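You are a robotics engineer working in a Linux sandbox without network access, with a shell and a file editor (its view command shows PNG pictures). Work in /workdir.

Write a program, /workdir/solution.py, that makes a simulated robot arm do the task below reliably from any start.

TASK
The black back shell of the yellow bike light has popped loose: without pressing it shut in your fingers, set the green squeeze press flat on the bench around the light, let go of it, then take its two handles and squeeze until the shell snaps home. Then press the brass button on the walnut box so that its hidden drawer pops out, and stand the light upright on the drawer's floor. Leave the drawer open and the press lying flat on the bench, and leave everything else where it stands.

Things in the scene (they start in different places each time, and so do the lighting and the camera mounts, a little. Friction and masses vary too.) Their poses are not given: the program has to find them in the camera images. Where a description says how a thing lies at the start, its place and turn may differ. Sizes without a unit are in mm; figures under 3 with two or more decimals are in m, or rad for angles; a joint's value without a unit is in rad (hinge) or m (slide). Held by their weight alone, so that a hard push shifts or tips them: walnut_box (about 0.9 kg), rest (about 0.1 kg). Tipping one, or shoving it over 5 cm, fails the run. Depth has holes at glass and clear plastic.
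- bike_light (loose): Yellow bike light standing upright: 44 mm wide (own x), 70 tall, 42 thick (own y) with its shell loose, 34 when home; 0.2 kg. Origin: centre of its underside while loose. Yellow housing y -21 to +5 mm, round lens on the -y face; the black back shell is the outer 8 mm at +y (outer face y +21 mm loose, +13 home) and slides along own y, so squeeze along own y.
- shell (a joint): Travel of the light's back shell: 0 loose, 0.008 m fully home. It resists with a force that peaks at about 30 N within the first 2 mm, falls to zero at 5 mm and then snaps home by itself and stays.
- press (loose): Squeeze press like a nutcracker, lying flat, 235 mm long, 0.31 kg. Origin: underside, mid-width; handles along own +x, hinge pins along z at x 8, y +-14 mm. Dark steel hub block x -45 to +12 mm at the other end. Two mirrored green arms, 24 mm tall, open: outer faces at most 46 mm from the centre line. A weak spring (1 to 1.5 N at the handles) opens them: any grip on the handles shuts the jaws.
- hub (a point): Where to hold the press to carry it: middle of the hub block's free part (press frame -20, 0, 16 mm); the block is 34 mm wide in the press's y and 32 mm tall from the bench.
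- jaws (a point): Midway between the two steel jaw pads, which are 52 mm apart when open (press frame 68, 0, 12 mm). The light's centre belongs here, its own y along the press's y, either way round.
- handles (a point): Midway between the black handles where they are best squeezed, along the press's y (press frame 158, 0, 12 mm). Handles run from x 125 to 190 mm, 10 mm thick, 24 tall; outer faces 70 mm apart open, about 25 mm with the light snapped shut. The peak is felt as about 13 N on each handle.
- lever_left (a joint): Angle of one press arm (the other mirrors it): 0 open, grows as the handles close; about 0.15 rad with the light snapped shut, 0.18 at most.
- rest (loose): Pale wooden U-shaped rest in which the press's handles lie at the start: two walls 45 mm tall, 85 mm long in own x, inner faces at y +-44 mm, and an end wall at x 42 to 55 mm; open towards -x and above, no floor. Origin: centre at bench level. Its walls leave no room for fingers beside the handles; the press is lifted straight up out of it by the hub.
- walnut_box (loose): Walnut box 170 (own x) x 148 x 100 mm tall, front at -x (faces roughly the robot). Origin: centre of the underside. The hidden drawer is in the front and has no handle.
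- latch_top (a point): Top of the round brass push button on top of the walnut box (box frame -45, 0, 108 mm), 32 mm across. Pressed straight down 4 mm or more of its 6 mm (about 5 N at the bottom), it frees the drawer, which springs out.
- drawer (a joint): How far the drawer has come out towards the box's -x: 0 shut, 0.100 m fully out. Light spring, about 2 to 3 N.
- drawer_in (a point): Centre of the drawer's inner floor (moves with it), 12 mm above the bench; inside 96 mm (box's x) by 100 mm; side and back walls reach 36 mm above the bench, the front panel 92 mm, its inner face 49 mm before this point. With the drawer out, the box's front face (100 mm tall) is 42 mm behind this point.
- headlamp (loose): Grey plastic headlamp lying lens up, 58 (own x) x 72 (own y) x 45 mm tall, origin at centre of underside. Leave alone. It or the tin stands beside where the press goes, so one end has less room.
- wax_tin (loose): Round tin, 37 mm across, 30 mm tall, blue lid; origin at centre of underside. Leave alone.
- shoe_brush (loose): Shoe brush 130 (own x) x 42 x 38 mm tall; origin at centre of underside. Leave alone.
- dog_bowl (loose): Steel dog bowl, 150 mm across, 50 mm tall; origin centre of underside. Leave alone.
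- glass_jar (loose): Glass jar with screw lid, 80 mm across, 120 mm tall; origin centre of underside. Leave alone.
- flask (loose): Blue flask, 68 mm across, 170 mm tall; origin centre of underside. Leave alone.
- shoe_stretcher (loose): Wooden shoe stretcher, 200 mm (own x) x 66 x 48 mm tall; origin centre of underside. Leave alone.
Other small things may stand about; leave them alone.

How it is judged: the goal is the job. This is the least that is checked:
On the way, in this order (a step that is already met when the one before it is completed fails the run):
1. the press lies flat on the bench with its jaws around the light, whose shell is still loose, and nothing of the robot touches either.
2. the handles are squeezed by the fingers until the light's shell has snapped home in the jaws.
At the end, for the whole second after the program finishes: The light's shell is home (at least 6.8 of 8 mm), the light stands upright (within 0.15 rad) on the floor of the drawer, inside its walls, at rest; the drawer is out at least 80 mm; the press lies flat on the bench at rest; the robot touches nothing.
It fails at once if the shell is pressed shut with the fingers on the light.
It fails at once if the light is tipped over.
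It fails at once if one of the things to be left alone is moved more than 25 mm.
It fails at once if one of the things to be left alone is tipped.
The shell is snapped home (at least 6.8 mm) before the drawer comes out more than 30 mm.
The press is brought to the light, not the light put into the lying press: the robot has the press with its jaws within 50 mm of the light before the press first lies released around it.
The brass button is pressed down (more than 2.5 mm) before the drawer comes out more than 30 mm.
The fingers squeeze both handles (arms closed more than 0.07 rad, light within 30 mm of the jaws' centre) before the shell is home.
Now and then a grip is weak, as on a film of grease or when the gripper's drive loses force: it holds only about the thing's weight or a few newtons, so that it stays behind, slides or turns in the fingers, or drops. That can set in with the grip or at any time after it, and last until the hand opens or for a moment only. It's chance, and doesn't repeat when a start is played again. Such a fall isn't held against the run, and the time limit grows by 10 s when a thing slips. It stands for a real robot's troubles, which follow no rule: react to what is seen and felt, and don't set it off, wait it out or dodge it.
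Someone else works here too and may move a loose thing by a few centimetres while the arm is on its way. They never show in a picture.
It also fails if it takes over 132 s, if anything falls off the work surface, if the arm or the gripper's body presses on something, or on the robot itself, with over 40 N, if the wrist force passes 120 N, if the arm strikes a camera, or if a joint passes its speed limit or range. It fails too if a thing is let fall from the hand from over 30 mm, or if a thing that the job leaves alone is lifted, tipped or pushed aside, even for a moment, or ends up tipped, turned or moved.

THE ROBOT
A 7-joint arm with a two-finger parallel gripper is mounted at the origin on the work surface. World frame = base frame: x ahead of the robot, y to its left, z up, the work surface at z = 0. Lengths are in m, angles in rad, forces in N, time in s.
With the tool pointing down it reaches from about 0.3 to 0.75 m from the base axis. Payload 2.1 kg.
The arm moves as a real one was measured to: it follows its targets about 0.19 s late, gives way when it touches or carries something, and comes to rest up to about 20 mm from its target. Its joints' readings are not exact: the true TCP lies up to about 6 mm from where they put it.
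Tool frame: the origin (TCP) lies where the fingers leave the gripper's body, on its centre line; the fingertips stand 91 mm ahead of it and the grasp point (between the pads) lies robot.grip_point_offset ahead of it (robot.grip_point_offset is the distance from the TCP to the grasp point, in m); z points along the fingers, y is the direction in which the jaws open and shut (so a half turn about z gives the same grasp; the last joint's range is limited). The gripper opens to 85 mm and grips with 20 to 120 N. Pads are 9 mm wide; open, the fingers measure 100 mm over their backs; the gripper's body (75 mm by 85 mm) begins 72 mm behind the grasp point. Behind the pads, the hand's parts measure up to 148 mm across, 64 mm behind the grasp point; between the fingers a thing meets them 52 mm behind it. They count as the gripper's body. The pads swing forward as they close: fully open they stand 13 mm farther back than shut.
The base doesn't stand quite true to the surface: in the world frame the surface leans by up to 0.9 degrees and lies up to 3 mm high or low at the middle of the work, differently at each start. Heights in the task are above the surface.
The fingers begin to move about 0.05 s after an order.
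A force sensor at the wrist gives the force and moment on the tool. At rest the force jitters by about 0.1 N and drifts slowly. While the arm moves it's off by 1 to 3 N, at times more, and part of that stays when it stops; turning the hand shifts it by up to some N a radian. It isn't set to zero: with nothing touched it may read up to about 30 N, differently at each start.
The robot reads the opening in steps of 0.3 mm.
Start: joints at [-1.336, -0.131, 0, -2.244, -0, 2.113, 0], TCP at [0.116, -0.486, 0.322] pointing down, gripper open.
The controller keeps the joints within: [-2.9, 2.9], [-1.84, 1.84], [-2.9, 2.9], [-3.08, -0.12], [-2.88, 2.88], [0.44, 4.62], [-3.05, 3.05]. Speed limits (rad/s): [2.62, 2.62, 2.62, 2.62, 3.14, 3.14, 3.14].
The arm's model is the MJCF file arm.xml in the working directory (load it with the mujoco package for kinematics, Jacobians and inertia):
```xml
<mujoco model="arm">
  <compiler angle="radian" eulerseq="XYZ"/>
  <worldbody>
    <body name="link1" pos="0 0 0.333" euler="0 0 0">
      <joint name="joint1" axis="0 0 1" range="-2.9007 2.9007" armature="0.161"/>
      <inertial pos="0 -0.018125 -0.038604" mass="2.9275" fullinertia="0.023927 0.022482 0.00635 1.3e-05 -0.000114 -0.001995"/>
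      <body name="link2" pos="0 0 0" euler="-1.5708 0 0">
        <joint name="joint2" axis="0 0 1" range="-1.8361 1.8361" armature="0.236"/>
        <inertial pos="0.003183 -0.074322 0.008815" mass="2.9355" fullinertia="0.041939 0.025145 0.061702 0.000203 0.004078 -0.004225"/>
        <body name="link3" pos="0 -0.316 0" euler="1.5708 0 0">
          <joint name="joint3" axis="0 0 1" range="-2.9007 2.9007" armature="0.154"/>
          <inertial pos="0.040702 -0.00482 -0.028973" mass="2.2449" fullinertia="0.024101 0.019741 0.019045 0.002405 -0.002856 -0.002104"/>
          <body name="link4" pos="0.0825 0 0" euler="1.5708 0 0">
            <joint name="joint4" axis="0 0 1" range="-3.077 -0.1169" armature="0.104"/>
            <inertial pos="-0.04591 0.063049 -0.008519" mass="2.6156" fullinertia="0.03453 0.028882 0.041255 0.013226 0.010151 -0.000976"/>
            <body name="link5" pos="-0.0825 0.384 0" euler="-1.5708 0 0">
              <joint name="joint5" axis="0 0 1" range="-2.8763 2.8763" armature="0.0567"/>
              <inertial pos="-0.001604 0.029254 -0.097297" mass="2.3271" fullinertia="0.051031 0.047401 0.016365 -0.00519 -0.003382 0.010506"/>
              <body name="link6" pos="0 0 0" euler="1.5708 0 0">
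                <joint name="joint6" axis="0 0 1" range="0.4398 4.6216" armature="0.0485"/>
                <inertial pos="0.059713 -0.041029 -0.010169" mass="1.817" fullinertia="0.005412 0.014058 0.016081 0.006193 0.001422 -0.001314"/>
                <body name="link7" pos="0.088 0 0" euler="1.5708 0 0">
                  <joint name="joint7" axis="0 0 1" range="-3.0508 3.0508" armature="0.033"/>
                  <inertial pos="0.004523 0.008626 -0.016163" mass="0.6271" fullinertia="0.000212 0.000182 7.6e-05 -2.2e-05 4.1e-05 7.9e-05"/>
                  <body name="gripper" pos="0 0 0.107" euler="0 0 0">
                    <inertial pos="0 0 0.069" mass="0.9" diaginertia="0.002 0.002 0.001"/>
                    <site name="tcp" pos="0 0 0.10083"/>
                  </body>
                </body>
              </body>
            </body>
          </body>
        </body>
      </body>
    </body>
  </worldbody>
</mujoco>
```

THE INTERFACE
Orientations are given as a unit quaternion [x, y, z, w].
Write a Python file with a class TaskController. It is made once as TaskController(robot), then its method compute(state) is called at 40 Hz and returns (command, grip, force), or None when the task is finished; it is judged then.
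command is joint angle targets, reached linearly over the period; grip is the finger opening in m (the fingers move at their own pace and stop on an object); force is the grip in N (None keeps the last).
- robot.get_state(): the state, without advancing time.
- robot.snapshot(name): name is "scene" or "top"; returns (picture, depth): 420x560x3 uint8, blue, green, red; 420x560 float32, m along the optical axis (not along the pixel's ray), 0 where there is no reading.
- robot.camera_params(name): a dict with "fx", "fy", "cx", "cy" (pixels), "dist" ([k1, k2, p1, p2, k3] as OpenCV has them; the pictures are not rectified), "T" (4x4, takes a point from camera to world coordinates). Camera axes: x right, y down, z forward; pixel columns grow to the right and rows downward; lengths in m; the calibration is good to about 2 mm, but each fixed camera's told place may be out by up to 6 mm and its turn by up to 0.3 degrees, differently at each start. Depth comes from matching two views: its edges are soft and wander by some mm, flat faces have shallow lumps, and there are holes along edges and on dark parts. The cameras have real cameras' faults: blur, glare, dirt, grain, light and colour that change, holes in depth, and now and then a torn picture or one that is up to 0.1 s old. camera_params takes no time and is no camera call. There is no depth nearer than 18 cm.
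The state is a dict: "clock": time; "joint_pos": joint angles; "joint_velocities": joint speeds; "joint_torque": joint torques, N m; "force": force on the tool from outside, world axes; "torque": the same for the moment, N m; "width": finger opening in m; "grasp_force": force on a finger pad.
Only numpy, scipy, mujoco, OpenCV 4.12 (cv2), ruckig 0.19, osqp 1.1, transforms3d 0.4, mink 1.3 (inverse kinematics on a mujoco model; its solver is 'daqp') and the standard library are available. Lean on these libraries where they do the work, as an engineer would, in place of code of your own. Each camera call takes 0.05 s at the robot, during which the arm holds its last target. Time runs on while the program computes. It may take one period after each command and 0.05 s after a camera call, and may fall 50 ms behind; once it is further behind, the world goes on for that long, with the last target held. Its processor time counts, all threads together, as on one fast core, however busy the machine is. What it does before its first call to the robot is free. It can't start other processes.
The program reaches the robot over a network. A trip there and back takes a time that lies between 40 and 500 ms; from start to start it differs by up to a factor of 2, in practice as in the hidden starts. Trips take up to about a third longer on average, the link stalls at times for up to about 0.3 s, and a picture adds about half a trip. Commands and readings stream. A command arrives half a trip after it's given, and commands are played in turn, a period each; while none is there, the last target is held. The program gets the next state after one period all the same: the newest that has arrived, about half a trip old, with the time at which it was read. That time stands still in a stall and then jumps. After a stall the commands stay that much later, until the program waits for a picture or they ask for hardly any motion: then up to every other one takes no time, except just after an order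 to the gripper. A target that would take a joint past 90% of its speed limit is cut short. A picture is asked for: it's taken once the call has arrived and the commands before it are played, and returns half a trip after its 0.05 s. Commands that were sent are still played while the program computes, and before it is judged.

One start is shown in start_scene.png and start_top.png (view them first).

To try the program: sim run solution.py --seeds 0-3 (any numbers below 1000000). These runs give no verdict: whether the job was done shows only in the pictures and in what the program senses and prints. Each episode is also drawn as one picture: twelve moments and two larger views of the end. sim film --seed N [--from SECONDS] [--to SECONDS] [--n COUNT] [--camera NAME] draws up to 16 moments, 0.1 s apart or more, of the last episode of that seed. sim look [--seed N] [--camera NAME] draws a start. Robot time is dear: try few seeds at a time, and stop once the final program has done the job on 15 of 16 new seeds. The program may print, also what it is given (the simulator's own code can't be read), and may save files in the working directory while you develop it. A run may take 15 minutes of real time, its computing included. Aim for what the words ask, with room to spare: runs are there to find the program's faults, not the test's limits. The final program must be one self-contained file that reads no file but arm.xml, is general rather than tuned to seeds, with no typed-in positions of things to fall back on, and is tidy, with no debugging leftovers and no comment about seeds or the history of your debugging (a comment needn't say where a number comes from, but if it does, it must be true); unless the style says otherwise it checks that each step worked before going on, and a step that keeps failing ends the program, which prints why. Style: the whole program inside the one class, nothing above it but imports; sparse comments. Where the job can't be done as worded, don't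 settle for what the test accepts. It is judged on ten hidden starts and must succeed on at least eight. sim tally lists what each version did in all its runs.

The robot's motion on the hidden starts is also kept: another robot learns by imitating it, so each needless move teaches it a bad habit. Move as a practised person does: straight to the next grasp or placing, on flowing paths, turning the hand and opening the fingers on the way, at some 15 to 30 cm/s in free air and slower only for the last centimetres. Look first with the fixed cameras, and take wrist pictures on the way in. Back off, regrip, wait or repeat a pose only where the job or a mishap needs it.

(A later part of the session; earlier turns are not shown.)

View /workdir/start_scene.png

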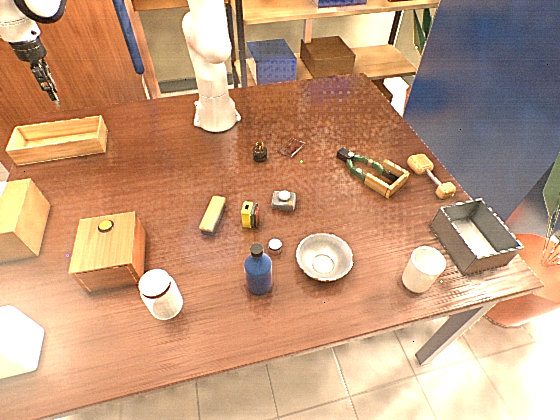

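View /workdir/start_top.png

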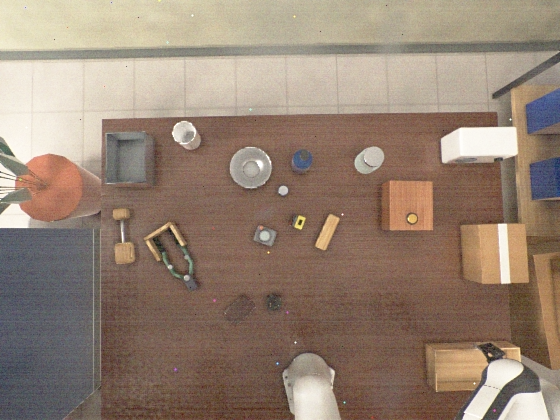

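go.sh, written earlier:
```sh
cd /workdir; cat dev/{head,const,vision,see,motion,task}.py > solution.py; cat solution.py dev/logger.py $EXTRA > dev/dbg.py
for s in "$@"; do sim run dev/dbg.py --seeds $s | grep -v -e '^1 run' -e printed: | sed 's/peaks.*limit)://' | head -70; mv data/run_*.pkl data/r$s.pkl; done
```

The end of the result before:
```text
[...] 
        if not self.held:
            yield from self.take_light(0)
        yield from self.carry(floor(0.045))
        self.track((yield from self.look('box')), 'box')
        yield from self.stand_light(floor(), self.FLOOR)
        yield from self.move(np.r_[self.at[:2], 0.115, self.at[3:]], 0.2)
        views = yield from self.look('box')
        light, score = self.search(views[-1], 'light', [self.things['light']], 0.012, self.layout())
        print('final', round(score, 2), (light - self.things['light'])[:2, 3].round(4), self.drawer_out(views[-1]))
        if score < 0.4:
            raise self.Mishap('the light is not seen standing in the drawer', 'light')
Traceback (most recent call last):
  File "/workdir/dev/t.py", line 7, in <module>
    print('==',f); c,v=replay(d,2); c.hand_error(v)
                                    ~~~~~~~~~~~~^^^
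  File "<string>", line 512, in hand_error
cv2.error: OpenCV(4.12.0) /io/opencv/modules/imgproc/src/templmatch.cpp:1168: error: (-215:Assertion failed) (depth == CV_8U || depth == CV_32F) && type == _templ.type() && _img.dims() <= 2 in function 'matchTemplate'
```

```bash
cd /workdir; grep -n "np.percentile(redness" dev/see.py; wc dev/{head,const,vision,see,motion,task}.py; cat dev/head.py dev/const.py dev/vision.py
```

```bash
cd /workdir; cat dev/see.py
```

```bash
cd /workdir; cat dev/motion.py
```

```bash
cd /workdir; cat dev/task.py; cat dev/go.sh dev/logger.py dev/t.py
```

```text
129:        redness = np.clip(redness, *np.percentile(redness, (10, 65)))
   23   120   740 dev/head.py
   63   432  3492 dev/const.py
  296  1977 17299 dev/vision.py
  166  1101  9974 dev/see.py
  245  1578 13573 dev/motion.py
  392  2332 22261 dev/task.py
 1185  7540 67339 total
from collections import Counter, deque
from itertools import product
from types import SimpleNamespace

import cv2
import mink
import mujoco
import numpy as np
import ruckig
from scipy.spatial import cKDTree
from scipy.spatial.transform import Rotation


class TaskController:
    """Snaps the bike light shut with the press, then stands it in the walnut box's drawer.

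    Poses are 4x4 matrices in the bench frame (z = 0 on the bench). A hand pose has its origin at the shut
    fingertips, z up the hand and y along the jaws' travel; a waypoint is the same as (x, y, z, yaw, pitch).
    """

    class Mishap(Exception):
        """A step went wrong in a way that another try may mend; a second argument names a thing that was lost."""

    DT = 0.025
    TIP = 0.091 + 0.004  # the fingertips reach the bench about 4 mm sooner than the joints say
    OPEN = 0.085
    UP = np.array([0, 0, 1.0, 0, 0])
    HOME = np.array([-1.336, -0.131, 0, -2.244, 0, 2.113, 0])

    # The arm's servo, friction and unmodelled load, fitted to logged free motion.
    STIFFNESS = np.diag([40., 30, 50, 25, 35, 25, 10]), np.diag([400., 400, 400, 15, 15, 15])
    DAMPING = np.diag([4., 6, 5, 5, 3, 2, 1]), np.diag([37., 37, 37, 2, 2, 2])
    FRICTION = np.array([0.85, 1.02, 0.76, 1.02, 0.68, 0.85, 0.44])
    TORQUE_OFFSET = np.array([0.03, -0.25, -0.27, -0.25, 0.1, 0.02, 0.12])
    BARE_LOAD = np.array([0.255, -0.028, 0.012])  # kg, and its moments along the tool's x and y in kg m

    MIDDLE = np.array([0.5, 0.0, 0.0])  # of the arm's reach
    BLUR = {'top': 0.8, 'scene': 0.65}
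    BOUNDS = {'press': ((-.045, .190), (-.046, .046), (0, .034)), 'rest': ((-.043, .055), (-.057, .057), (0, .045)),
              'light': ((-.022, .022), (-.021, .021), (0, .071)), 'box': ((-.085, .085), (-.074, .074), (0, .108))}
    SOLID = {'press': (((-.045, .02), (-.018, .018), .034), ((.02, .11), (-.045, .045), .024), ((.11, .19), (-.036, .036), .024)),
             'light': (((-.022, .022), (-.021, .021), .07),),
             'rest': (((-.043, .055), (.044, .056), .045), ((-.043, .055), (-.056, -.044), .045), ((.042, .055), (-.056, .056), .045)),
             'box': (((-.085, .085), (-.074, .074), .1), ((-.055, -.035), (-.01, .01), .108)),
             'drawer': (((-.085, -.076), (-.062, .062), .092), ((-.076, .025), (-.055, .055), .036))}
    PRESS_FEET = [(x, s * y, 0) for x, y in ((-.045, .017), (.07, .044), (.19, .035)) for s in (1, -1)]
    ENOUGH = {'press': 0.55, 'light': 0.75, 'box': 0.5}  # share of a thing that must be in sight
    FOUND = {'press': 0.55, 'light': 0.6, 'box': 0.75}
    HUB_HEIGHT = 0.006  # of the fingertips above the bench when they hold the hub
    FLOOR = 0.012  # of the drawer
    LYING = np.array([0.02, 0.02, 1e-5, 1e-5, 1e-5, 0.3])
    HUB, JAWS, HANDLES, REST = -0.018, 0.068, 0.158, 0.149  # along the press's x

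    def __init__(self, robot):
        cv2.setNumThreads(1)
        self.robot = robot
        self.build_models()
        self.arm = mujoco.MjModel.from_xml_path('arm.xml')
        self.sensed = mujoco.MjData(self.arm)
        self.ik = mink.Configuration(self.arm, self.HOME)
        self.ik_tasks = [mink.FrameTask('tcp', 'site', 1.0, 0.5), mink.PostureTask(self.arm, [0, 0, 0.1, 0, 0, 0, 0])]
        self.ik_tasks[1].set_target(self.HOME)
        self.ik_limits = [mink.ConfigurationLimit(self.arm)]
        self.state = robot.get_state()
        self.ik.update(np.array(self.state['joint_pos']))
        self.joint_speed, self.slip_side, self.trim = np.zeros((3, 7))
        self.planned = deque([self.ik.q] * 60, maxlen=60)
        self.felt = deque(maxlen=8)
        self.load = np.zeros(3)
        self.grip, self.grip_force = self.OPEN, 40.0
        self.touching, self.free_for = False, 0
        self.held, self.in_hand = None, np.eye(4)
        self.things, self.shell_travel, self.drawer_travel = {}, 0.0, 0.0
        self.handled, self.trips, self.shifts = set(), [], 0
        self.clutter = np.zeros((1, 3))
        self.job = self.run()

    def compute(self, state):
        self.state = state
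        self.feel()
        try:
            next(self.job)
        except StopIteration:
            return None
        return self.servo(), self.grip, self.grip_force

    # ------------------------------------------------------------------ geometry

    @staticmethod
    def pose(x=0.0, y=0.0, z=0.0, yaw=0.0):
        c, s = np.cos(yaw), np.sin(yaw)
        return np.array([[c, -s, 0, x], [s, c, 0, y], [0, 0, 1, z], [0, 0, 0, 1.0]])

    @staticmethod
    def yaw_of(T):
        return np.arctan2(T[1, 0], T[0, 0])

    @staticmethod
    def apply(T, points):
        return np.asarray(points) @ T[:3, :3].T + T[:3, 3]

    @staticmethod
    def wrap(angle):
        return (angle + np.pi) % (2 * np.pi) - np.pi

    @staticmethod
    def nudged(T, step):
        """T shifted by step[:3] and turned about its origin by the rotation vector step[3:]."""
        out = T.copy()
        out[:3, 3] += step[:3]
        out[:3, :3] = Rotation.from_rotvec(step[3:]).as_matrix() @ T[:3, :3]
        return out

    @staticmethod
    def offset(T, start):
        return np.r_[T[:3, 3] - start[:3, 3], Rotation.from_matrix(T[:3, :3] @ start[:3, :3].T).as_rotvec()]

    # ------------------------------------------------------------------ models of the things

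    def build_models(self):
        """Boxes and cylinders (given in mm) that are ray-cast and compared with the pictures."""
        def geom(paint, kind, size, pos, euler=(0, 0, 0)):
            size, pos, euler = (' '.join(map(str, v)) for v in (np.divide(size, 1e3), np.divide(pos, 1e3), euler))
            return paint, f'<geom type="{kind}" size="{size}" pos="{pos}" euler="{euler}"/>'

        def block(paint, *spans):
            return geom(paint, 'box', np.ptp(spans, axis=1) / 2, np.mean(spans, axis=1))

        def post(paint, x, y, radius, z):
            return geom(paint, 'cylinder', (radius, np.ptp(z) / 2), (x, y, np.mean(z)))

        def bar(paint, a, b, thick):
            d = np.subtract(b, a)
            return geom(paint, 'box', (np.hypot(*d) / 2 + 1, thick / 2, 12), (*np.add(a, b) / 2, 12),
                        (0, 0, np.degrees(np.arctan2(d[1], d[0]))))

        press = [block('hub', (-45, 12), (-17, 17), (0, 32)), post('steel', 3, 0, 10, (32, 34))]
        for s in (1, -1):
            bends = [(x, s * y) for x, y in ((8, 14), (41, 37), (95, 39), (123, 30), (190, 30))]
            press += [bar('green', a, b, 8.5) for a, b in zip(bends[:3], bends[1:])]
            press += [bar('handle', *bends[3:], 10), post('steel', 68, s * 33.5, 7.5, (0, 24.5))]
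        parts = {
            'press': press,
            'rest': [block('pine', (-42, 42), (44, 56), (0, 45)), block('pine', (-42, 42), (-56, -44), (0, 45)),
                     block('pine', (42, 55), (-56, 56), (0, 45))],
            'light': [block('yellow', (-22, 22), (-21, 5), (0, 70)), block('switch', (-9, 9), (-13, -3.5), (69, 71)),
                      geom('lens', 'cylinder', (17.5, 0.5), (0, -21, 49), (90, 0, 0))],
            'shell': [block('shell', (-20.5, 20.5), (13, 21), (1, 67)), block('sleeve', (-19, 19), (5, 13), (3, 63)),
                      block('reflector', (-13, 13), (20, 21.4), (52, 62))],
            'box': [block('walnut', (-85, 85), (-74, 74), (0, 100)), post('bezel', -45, 0, 21.5, (100, 102)),
                    post('brass', -45, 0, 16, (102, 108))],
            'drawer': [block('panel', (-84, -76), (-60, 60), (4, 92)), block('tray', (-76, 25), (-54, 54), (6, 12)),
                       block('tray', (-76, 25), (50, 54), (12, 36)), block('tray', (-76, 25), (-54, -50), (12, 36))],
            'hand': [post('arm', 0, 0, 52, (190, 340)), block('arm', (0, 80), (-80, 0), (195, 240)),
                     post('arm', 0, 0, 43, (130, 190)), block('arm', (-18, 18), (-74, 74), (80, 140))],
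            'forearm': [block('arm', (-450, -35), (-60, 125), (260, 420))],
        }
        for name, s in (('finger_a', 1), ('finger_b', -1)):
            parts[name] = [block('pad', (-4.5, 4.5), (0, s * 6.5), (0, 46)), block('finger', (-5, 5), (s * 5, s * 10), (22, 50)),
                           block('arm', (-10, 10), (0, s * 30), (56, 80))]
        bodies = ''.join(f'<body name="{name}" mocap="true">{"".join(xml for _, xml in geoms)}</body>'
                         for name, geoms in parts.items())
        self.models = mujoco.MjModel.from_xml_string(f'<mujoco><worldbody>{bodies}</worldbody></mujoco>')
        self.models_data = mujoco.MjData(self.models)
        self.names = list(parts)
        # The last entry of these tables stands for a ray that hits nothing.
        self.paints, self.geom_paint = np.unique([p for g in parts.values() for p, _ in g] + ['~'], return_inverse=True)
        self.geom_tinted = np.isin(self.paints, ('green', 'yellow', 'brass'))[self.geom_paint]
        self.geom_body = np.r_[self.models.geom_bodyid - 1, -1]

    def stage(self, poses):
        poses = dict(poses)
        if 'light' in poses:
            poses['shell'] = poses['light'] @ self.pose(y=-self.shell_travel)
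        if 'hand' in poses:
            hand = poses[self.held] @ np.linalg.inv(self.in_hand) if self.held in poses else poses['hand']
            half = (self.state['width'] + 4e-5 * self.state['grasp_force']) / 2
            poses.update(hand=hand, forearm=self.pose(*hand[:3, 3], np.arctan2(hand[1, 3], hand[0, 3])),
                         finger_a=hand @ self.pose(0, half, self.swing(2 * half)),
                         finger_b=hand @ self.pose(0, -half, self.swing(2 * half)))
        for i, name in enumerate(self.names):
            T = poses.get(name, self.pose(z=50))
            self.models_data.mocap_pos[i] = T[:3, 3]
            mujoco.mju_mat2Quat(self.models_data.mocap_quat[i], T[:3, :3].ravel())
        mujoco.mj_kinematics(self.models, self.models_data)
        mujoco.mj_comPos(self.models, self.models_data)

    def part_of(self, name, geom):
        """Which of the geoms move with a thing; the fingers go with what they hold."""
        bodies = ['light', 'shell'] if name == 'light' else [name]
        if name == self.held:
            bodies += ['finger_a', 'finger_b']
        return np.isin(self.geom_body, [self.names.index(body) for body in bodies])[geom]

    def render(self, cam, window, shifts=((0, 0),)):
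        """Geom, point and normal seen in each pixel of the window, once for each sub-pixel shift."""
        rays = np.stack([cam.rays[window] + (u / cam.K[0, 0], v / cam.K[1, 1], 0) for u, v in shifts]) @ cam.T[:3, :3].T
        rays /= np.linalg.norm(rays, axis=-1, keepdims=True)
        geom, reach, normal = np.zeros(rays.shape[:3], np.int32), np.zeros(rays.shape[:3]), np.zeros(rays.shape)
        mujoco.mj_multiRay(self.models, self.models_data, cam.T[:3, 3].copy(), rays.ravel(), None, True, -1,
                           geom.ravel(), reach.ravel(), normal.ravel(), geom.size, 5.0)
        return geom, cam.T[:3, 3] + rays * reach[..., None], normal

    # ------------------------------------------------------------------ cameras

    def open_camera(self, name):
        p = self.robot.camera_params(name)
        K = np.array([[p['fx'], 0, p['cx']], [0, p['fy'], p['cy']], [0, 0, 1]])
        pixels = np.mgrid[:560, :420].T.astype(np.float32)
        rays = cv2.undistortPoints(pixels.reshape(-1, 1, 2), K, np.asarray(p['dist'])).reshape(420, 560, 2)
        return SimpleNamespace(name=name, K=K, dist=np.asarray(p['dist']), T=np.array(p['T']), gain=1.0,
                               rays=np.dstack([rays, np.ones((420, 560))]))

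    def shoot(self, cam):
        asked = self.robot.get_state()['clock']
        picture, depth = self.robot.snapshot(cam.name)
        self.state = self.robot.get_state()
        self.felt.clear()
        self.feel()
        # A picture takes a trip and a half, which tells how late the readings answer the commands.
        if asked > 0.1 or cam.name == 'scene':
            self.trips.append((self.state['clock'] - asked - 0.05) / 1.5)
            self.lag = int(np.clip(np.percentile(self.trips, 30) + 0.12, 0.15, 0.7) / self.DT)
            self.planned.extend([self.ik.q] * self.lag)
        return SimpleNamespace(cam=cam, depth=depth, picture=cv2.GaussianBlur(picture.astype(np.float32), (0, 0), 0.7))

    def project(self, cam, points):
        local = self.apply(np.linalg.inv(cam.T), np.reshape(points, (-1, 3)))
        return cv2.projectPoints(local, np.zeros(3), np.zeros(3), cam.K, cam.dist)[0].reshape(-1, 2)

    def cloud(self, view, window=np.s_[:, :]):
        depth = view.depth[window] * view.cam.gain
        return self.apply(view.cam.T, view.cam.rays[window] * np.where(depth > 0, depth, np.nan)[..., None])

    def window(self, cam, points, margin):
        pixels = self.project(cam, points)
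        u0, v0 = np.clip(pixels.min(0) - margin, 0, (550, 410)).astype(int)
        u1, v1 = np.clip(pixels.max(0) + margin + 2, 10, (560, 420)).astype(int)
        return np.s_[v0:v1, u0:u1]

    def corners(self, name, T):
        return self.apply(T, np.stack(np.meshgrid(*self.BOUNDS[name]), -1).reshape(-1, 3))

    def bench_frame(self, view):
        """The bench's pose in the world according to one camera's depth."""
        points = self.cloud(view, np.s_[::3, ::3]).reshape(-1, 3) - self.MIDDLE
        points = points[(np.abs(points) < (0.25, 0.45, 0.03)).all(1)]
        A, plane = np.c_[points[:, :2], np.ones(len(points))], np.array([0, 0, np.median(points[:, 2])])
        for band in (0.015, 0.008, 0.006, 0.005):
            near = np.abs(A @ plane - points[:, 2]) < band
            plane = np.linalg.lstsq(A[near], points[near, 2], rcond=None)[0]
        return np.array([0, 0, plane[2], plane[1], -plane[0], 0])

    # ------------------------------------------------------------------ finding things

    def turned(self, T, turns):
        return [self.nudged(T, np.r_[0, 0, 0, 0, 0, turn]) for turn in turns]

    def search(self, view, name, guesses, reach, among=None):
        """Slide the tint and height template of each guessed pose over the picture; returns (pose, score).

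        Pixels taken up by the things it stands `among` are left out.
        """
        cam, area = view.cam, np.vstack([self.corners(name, T) for T in guesses])
        top = area[:, 2].max()
        wide = self.window(cam, [area + (*d, 0) for d in np.multiply(reach, [(1, 1), (1, -1), (-1, 1), (-1, -1)])], 6)
        b, g, r = cv2.split(view.picture[wide])
        tint = np.minimum(g - r, g - b + 12) * 8 + 80 if name == 'press' else (g - b - 1.2 * np.abs(r - g)) * 2.5
        z = self.cloud(view, wide)[..., 2]
        known = np.isfinite(z).astype(np.float32)
        z = np.where(known, z, cv2.blur(np.nan_to_num(z), (5, 5)) / (cv2.blur(known, (5, 5)) + 1e-3))
        seen = np.clip(np.dstack([tint / (g + 60), 0.7 * np.minimum(z / top, 1)]), 0, 1).astype(np.float32)
        clear = z < top + 0.025
        if among:
            self.stage({**among, name: guesses[len(guesses) // 2]})
            geom = self.render(cam, wide)[0][0]
            clear &= cv2.dilate(((geom >= 0) & ~self.part_of(name, geom)).astype(np.uint8), np.ones((3, 3))) == 0
        seen *= clear[..., None]

        def slide(image, template):
            return cv2.matchTemplate(image.astype(np.float32), template.astype(np.float32), cv2.TM_CCORR)

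        best, energy = (guesses[0], -1.0), (seen ** 2).sum(2)
        for T in guesses:
            self.stage({name: T})
            small = self.window(cam, self.corners(name, T), 4)
            geom, points, _ = (layer[0] for layer in self.render(cam, small))
            own = geom >= 0
            template = cv2.GaussianBlur(np.dstack([self.geom_tinted[geom], 0.7 * points[..., 2] / top * own]), (0, 0), 1.0)
            power, whole = (template ** 2).sum(2), (template ** 2).sum() + 1e-6
            expected = 0.8 * slide(clear, power) + 0.2 * whole if among else whole
            scores = 2 * slide(seen, template) / (expected + slide(energy, cv2.dilate(own.astype(np.uint8), np.ones((7, 7)))))
            _, score, _, (u, v) = cv2.minMaxLoc(scores)
            if score > best[1] and own.any():
                centre = points[own].mean(0)
                pixel = self.project(cam, centre)[0] + (u + wide[1].start - small[1].start, v + wide[0].start - small[0].start)
                ray = cam.T[:3, :3] @ np.r_[cv2.undistortPoints(pixel[None, None], cam.K, cam.dist)[0, 0], 1]
                best = self.pose(*cam.T[:3, 3] + ray * (centre[2] - cam.T[2, 3]) / ray[2] - centre) @ T, score
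        return best

    def screened(self, view, window, height):
        """Pixels where something stands in front of what is at this height; glass shows as a wide hole."""
        glass = cv2.morphologyEx((view.depth[window] == 0).astype(np.uint8), cv2.MORPH_OPEN, np.ones((9, 9)))
        return (glass > 0) | (self.cloud(view, window)[..., 2] > height + 0.03)

    def compare(self, view, window, poses, free, tolerance):
        """Normal equations for the free things' poses from the difference of picture and rendering.

        Each paint's colour and shading are solved for, and the background is filled in from around the things.
        """
        cam, picture = view.cam, view.picture[window]
        geom, points, normal = self.render(cam, window, ((-.375, -.125), (.125, -.375), (.375, .125), (-.125, .375)))
        paint = self.geom_paint[geom]

        def soft(image, sigma=self.BLUR[cam.name]):
            return cv2.GaussianBlur(np.asarray(image, np.float32), (0, 0), sigma)

        def grown(mask, size):
            return cv2.dilate(mask.astype(np.uint8), cv2.getStructuringElement(cv2.MORPH_ELLIPSE, (size, size))) > 0

        covered = (geom >= 0).any(0)
        own = [self.part_of(name, geom) for name in free]
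        wanted = np.any(own, axis=(0, 1))
        tops = cv2.dilate(np.where(geom >= 0, points[..., 2], 0).max(0), np.ones((9, 9)))
        blocked = grown((self.paints == 'arm')[paint].any(0) | self.screened(view, window, tops), 3)
        use = grown(wanted, 7) & ~blocked
        size = 6 * len(free)
        if (wanted & use).sum() < 20:
            return np.zeros((size, size)), np.zeros(size)
        outside = (~grown(covered, 5) & ~blocked)[..., None]
        behind = (soft(picture * outside, 2) + 1e-2 * soft(picture * outside, 5)) / \
            (soft(outside, 2) + 1e-2 * soft(outside, 5) + 1e-9)[..., None]
        backdrop = behind * (1 - soft((geom >= 0).mean(0)))[..., None]

        shading = np.concatenate([np.ones(geom.shape + (1,)), normal], -1).astype(np.float32)
        basis = np.dstack([soft((shading * (paint == p)[..., None]).mean(0)) for p in np.unique(paint[geom >= 0])])
        A, target = basis[use].astype(float), (picture - backdrop)[use]
        ridge = np.diag(np.tile([1e-3, 0.3, 0.3, 0.3], A.shape[1] // 4))
        # Differences along the bench's own colour are mostly shadow and grain, and count for less.
        hue = np.median(behind[use], axis=0) + 1
        whiten = np.eye(3) - 0.6 * np.outer(hue, hue) / (hue @ hue)
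        weight = np.ones(len(A))
        for _ in range(2):
            colours = np.linalg.solve(A.T * weight @ A + ridge, A.T * weight @ target)
            error = (target - A @ colours) @ whiten
            weight = 1 / (1 + (error ** 2).sum(1) / tolerance ** 2)
        drawn = (basis @ colours + backdrop) @ whiten
        self.debug = picture, basis @ colours + backdrop, use, (weight*(error**2).sum(1)).sum()
        slope = np.stack(np.gradient(drawn, axis=(1, 0)), -1)[use]

        J, everything = [], soft((geom >= 0).mean(0))[use] + 1e-3
        for name, mask in zip(free, own):
            share = soft(mask.mean(0))[use]
            point = soft((points * mask[..., None]).mean(0))[use] / (share[:, None] + 1e-9)
            point[share < 1e-4] = poses[name][:3, 3]
            local = self.apply(np.linalg.inv(cam.T), point)
            pull = slope * (cam.K[0, 0] / local[:, 2] * share / everything)[:, None, None]
            pull = np.dstack([pull, -(pull * (local[:, None, :2] / local[:, None, 2:])).sum(-1)]) @ cam.T[:3, :3].T
            J += [-pull, -np.cross((point - poses[name][:3, 3])[:, None], pull)]
        J = np.dstack(J).reshape(-1, size)
        weight = np.repeat(weight, 3)
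        # Neighbouring pixels err together, hence the inflated variance.
        weight /= 10 * np.average(error.ravel() ** 2, weights=weight)
        return J.T * weight @ J, J.T * weight @ error.ravel()

    def refine(self, views, poses, free, rounds=8):
        """Gauss-Newton fit of the poses in `free`, which maps a name to its six prior deviations."""
        poses, start = dict(poses), dict(poses)
        prior = 1 / np.concatenate(list(free.values())) ** 2
        outline = np.vstack([self.corners(name, poses[name]) for name in free])
        windows = [self.window(view.cam, outline, 8) for view in views]
        for k in range(rounds):
            self.stage(poses)
            H, g = map(sum, zip(*[self.compare(v, w, poses, free, 50 if k < 2 else 25) for v, w in zip(views, windows)]))
            drift = np.concatenate([self.offset(poses[name], start[name]) for name in free])
            steps = np.linalg.solve(H + np.diag(prior), g - prior * drift).reshape(-1, 6)
            for name, step in zip(free, steps):
                poses[name] = self.nudged(poses[name], step * (1.4 if k < 3 else 1))
            if k >= 2 and (np.abs(steps) < [2e-4] * 3 + [4e-3] * 3).all():
                break
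        return {name: poses[name] for name in free}
```

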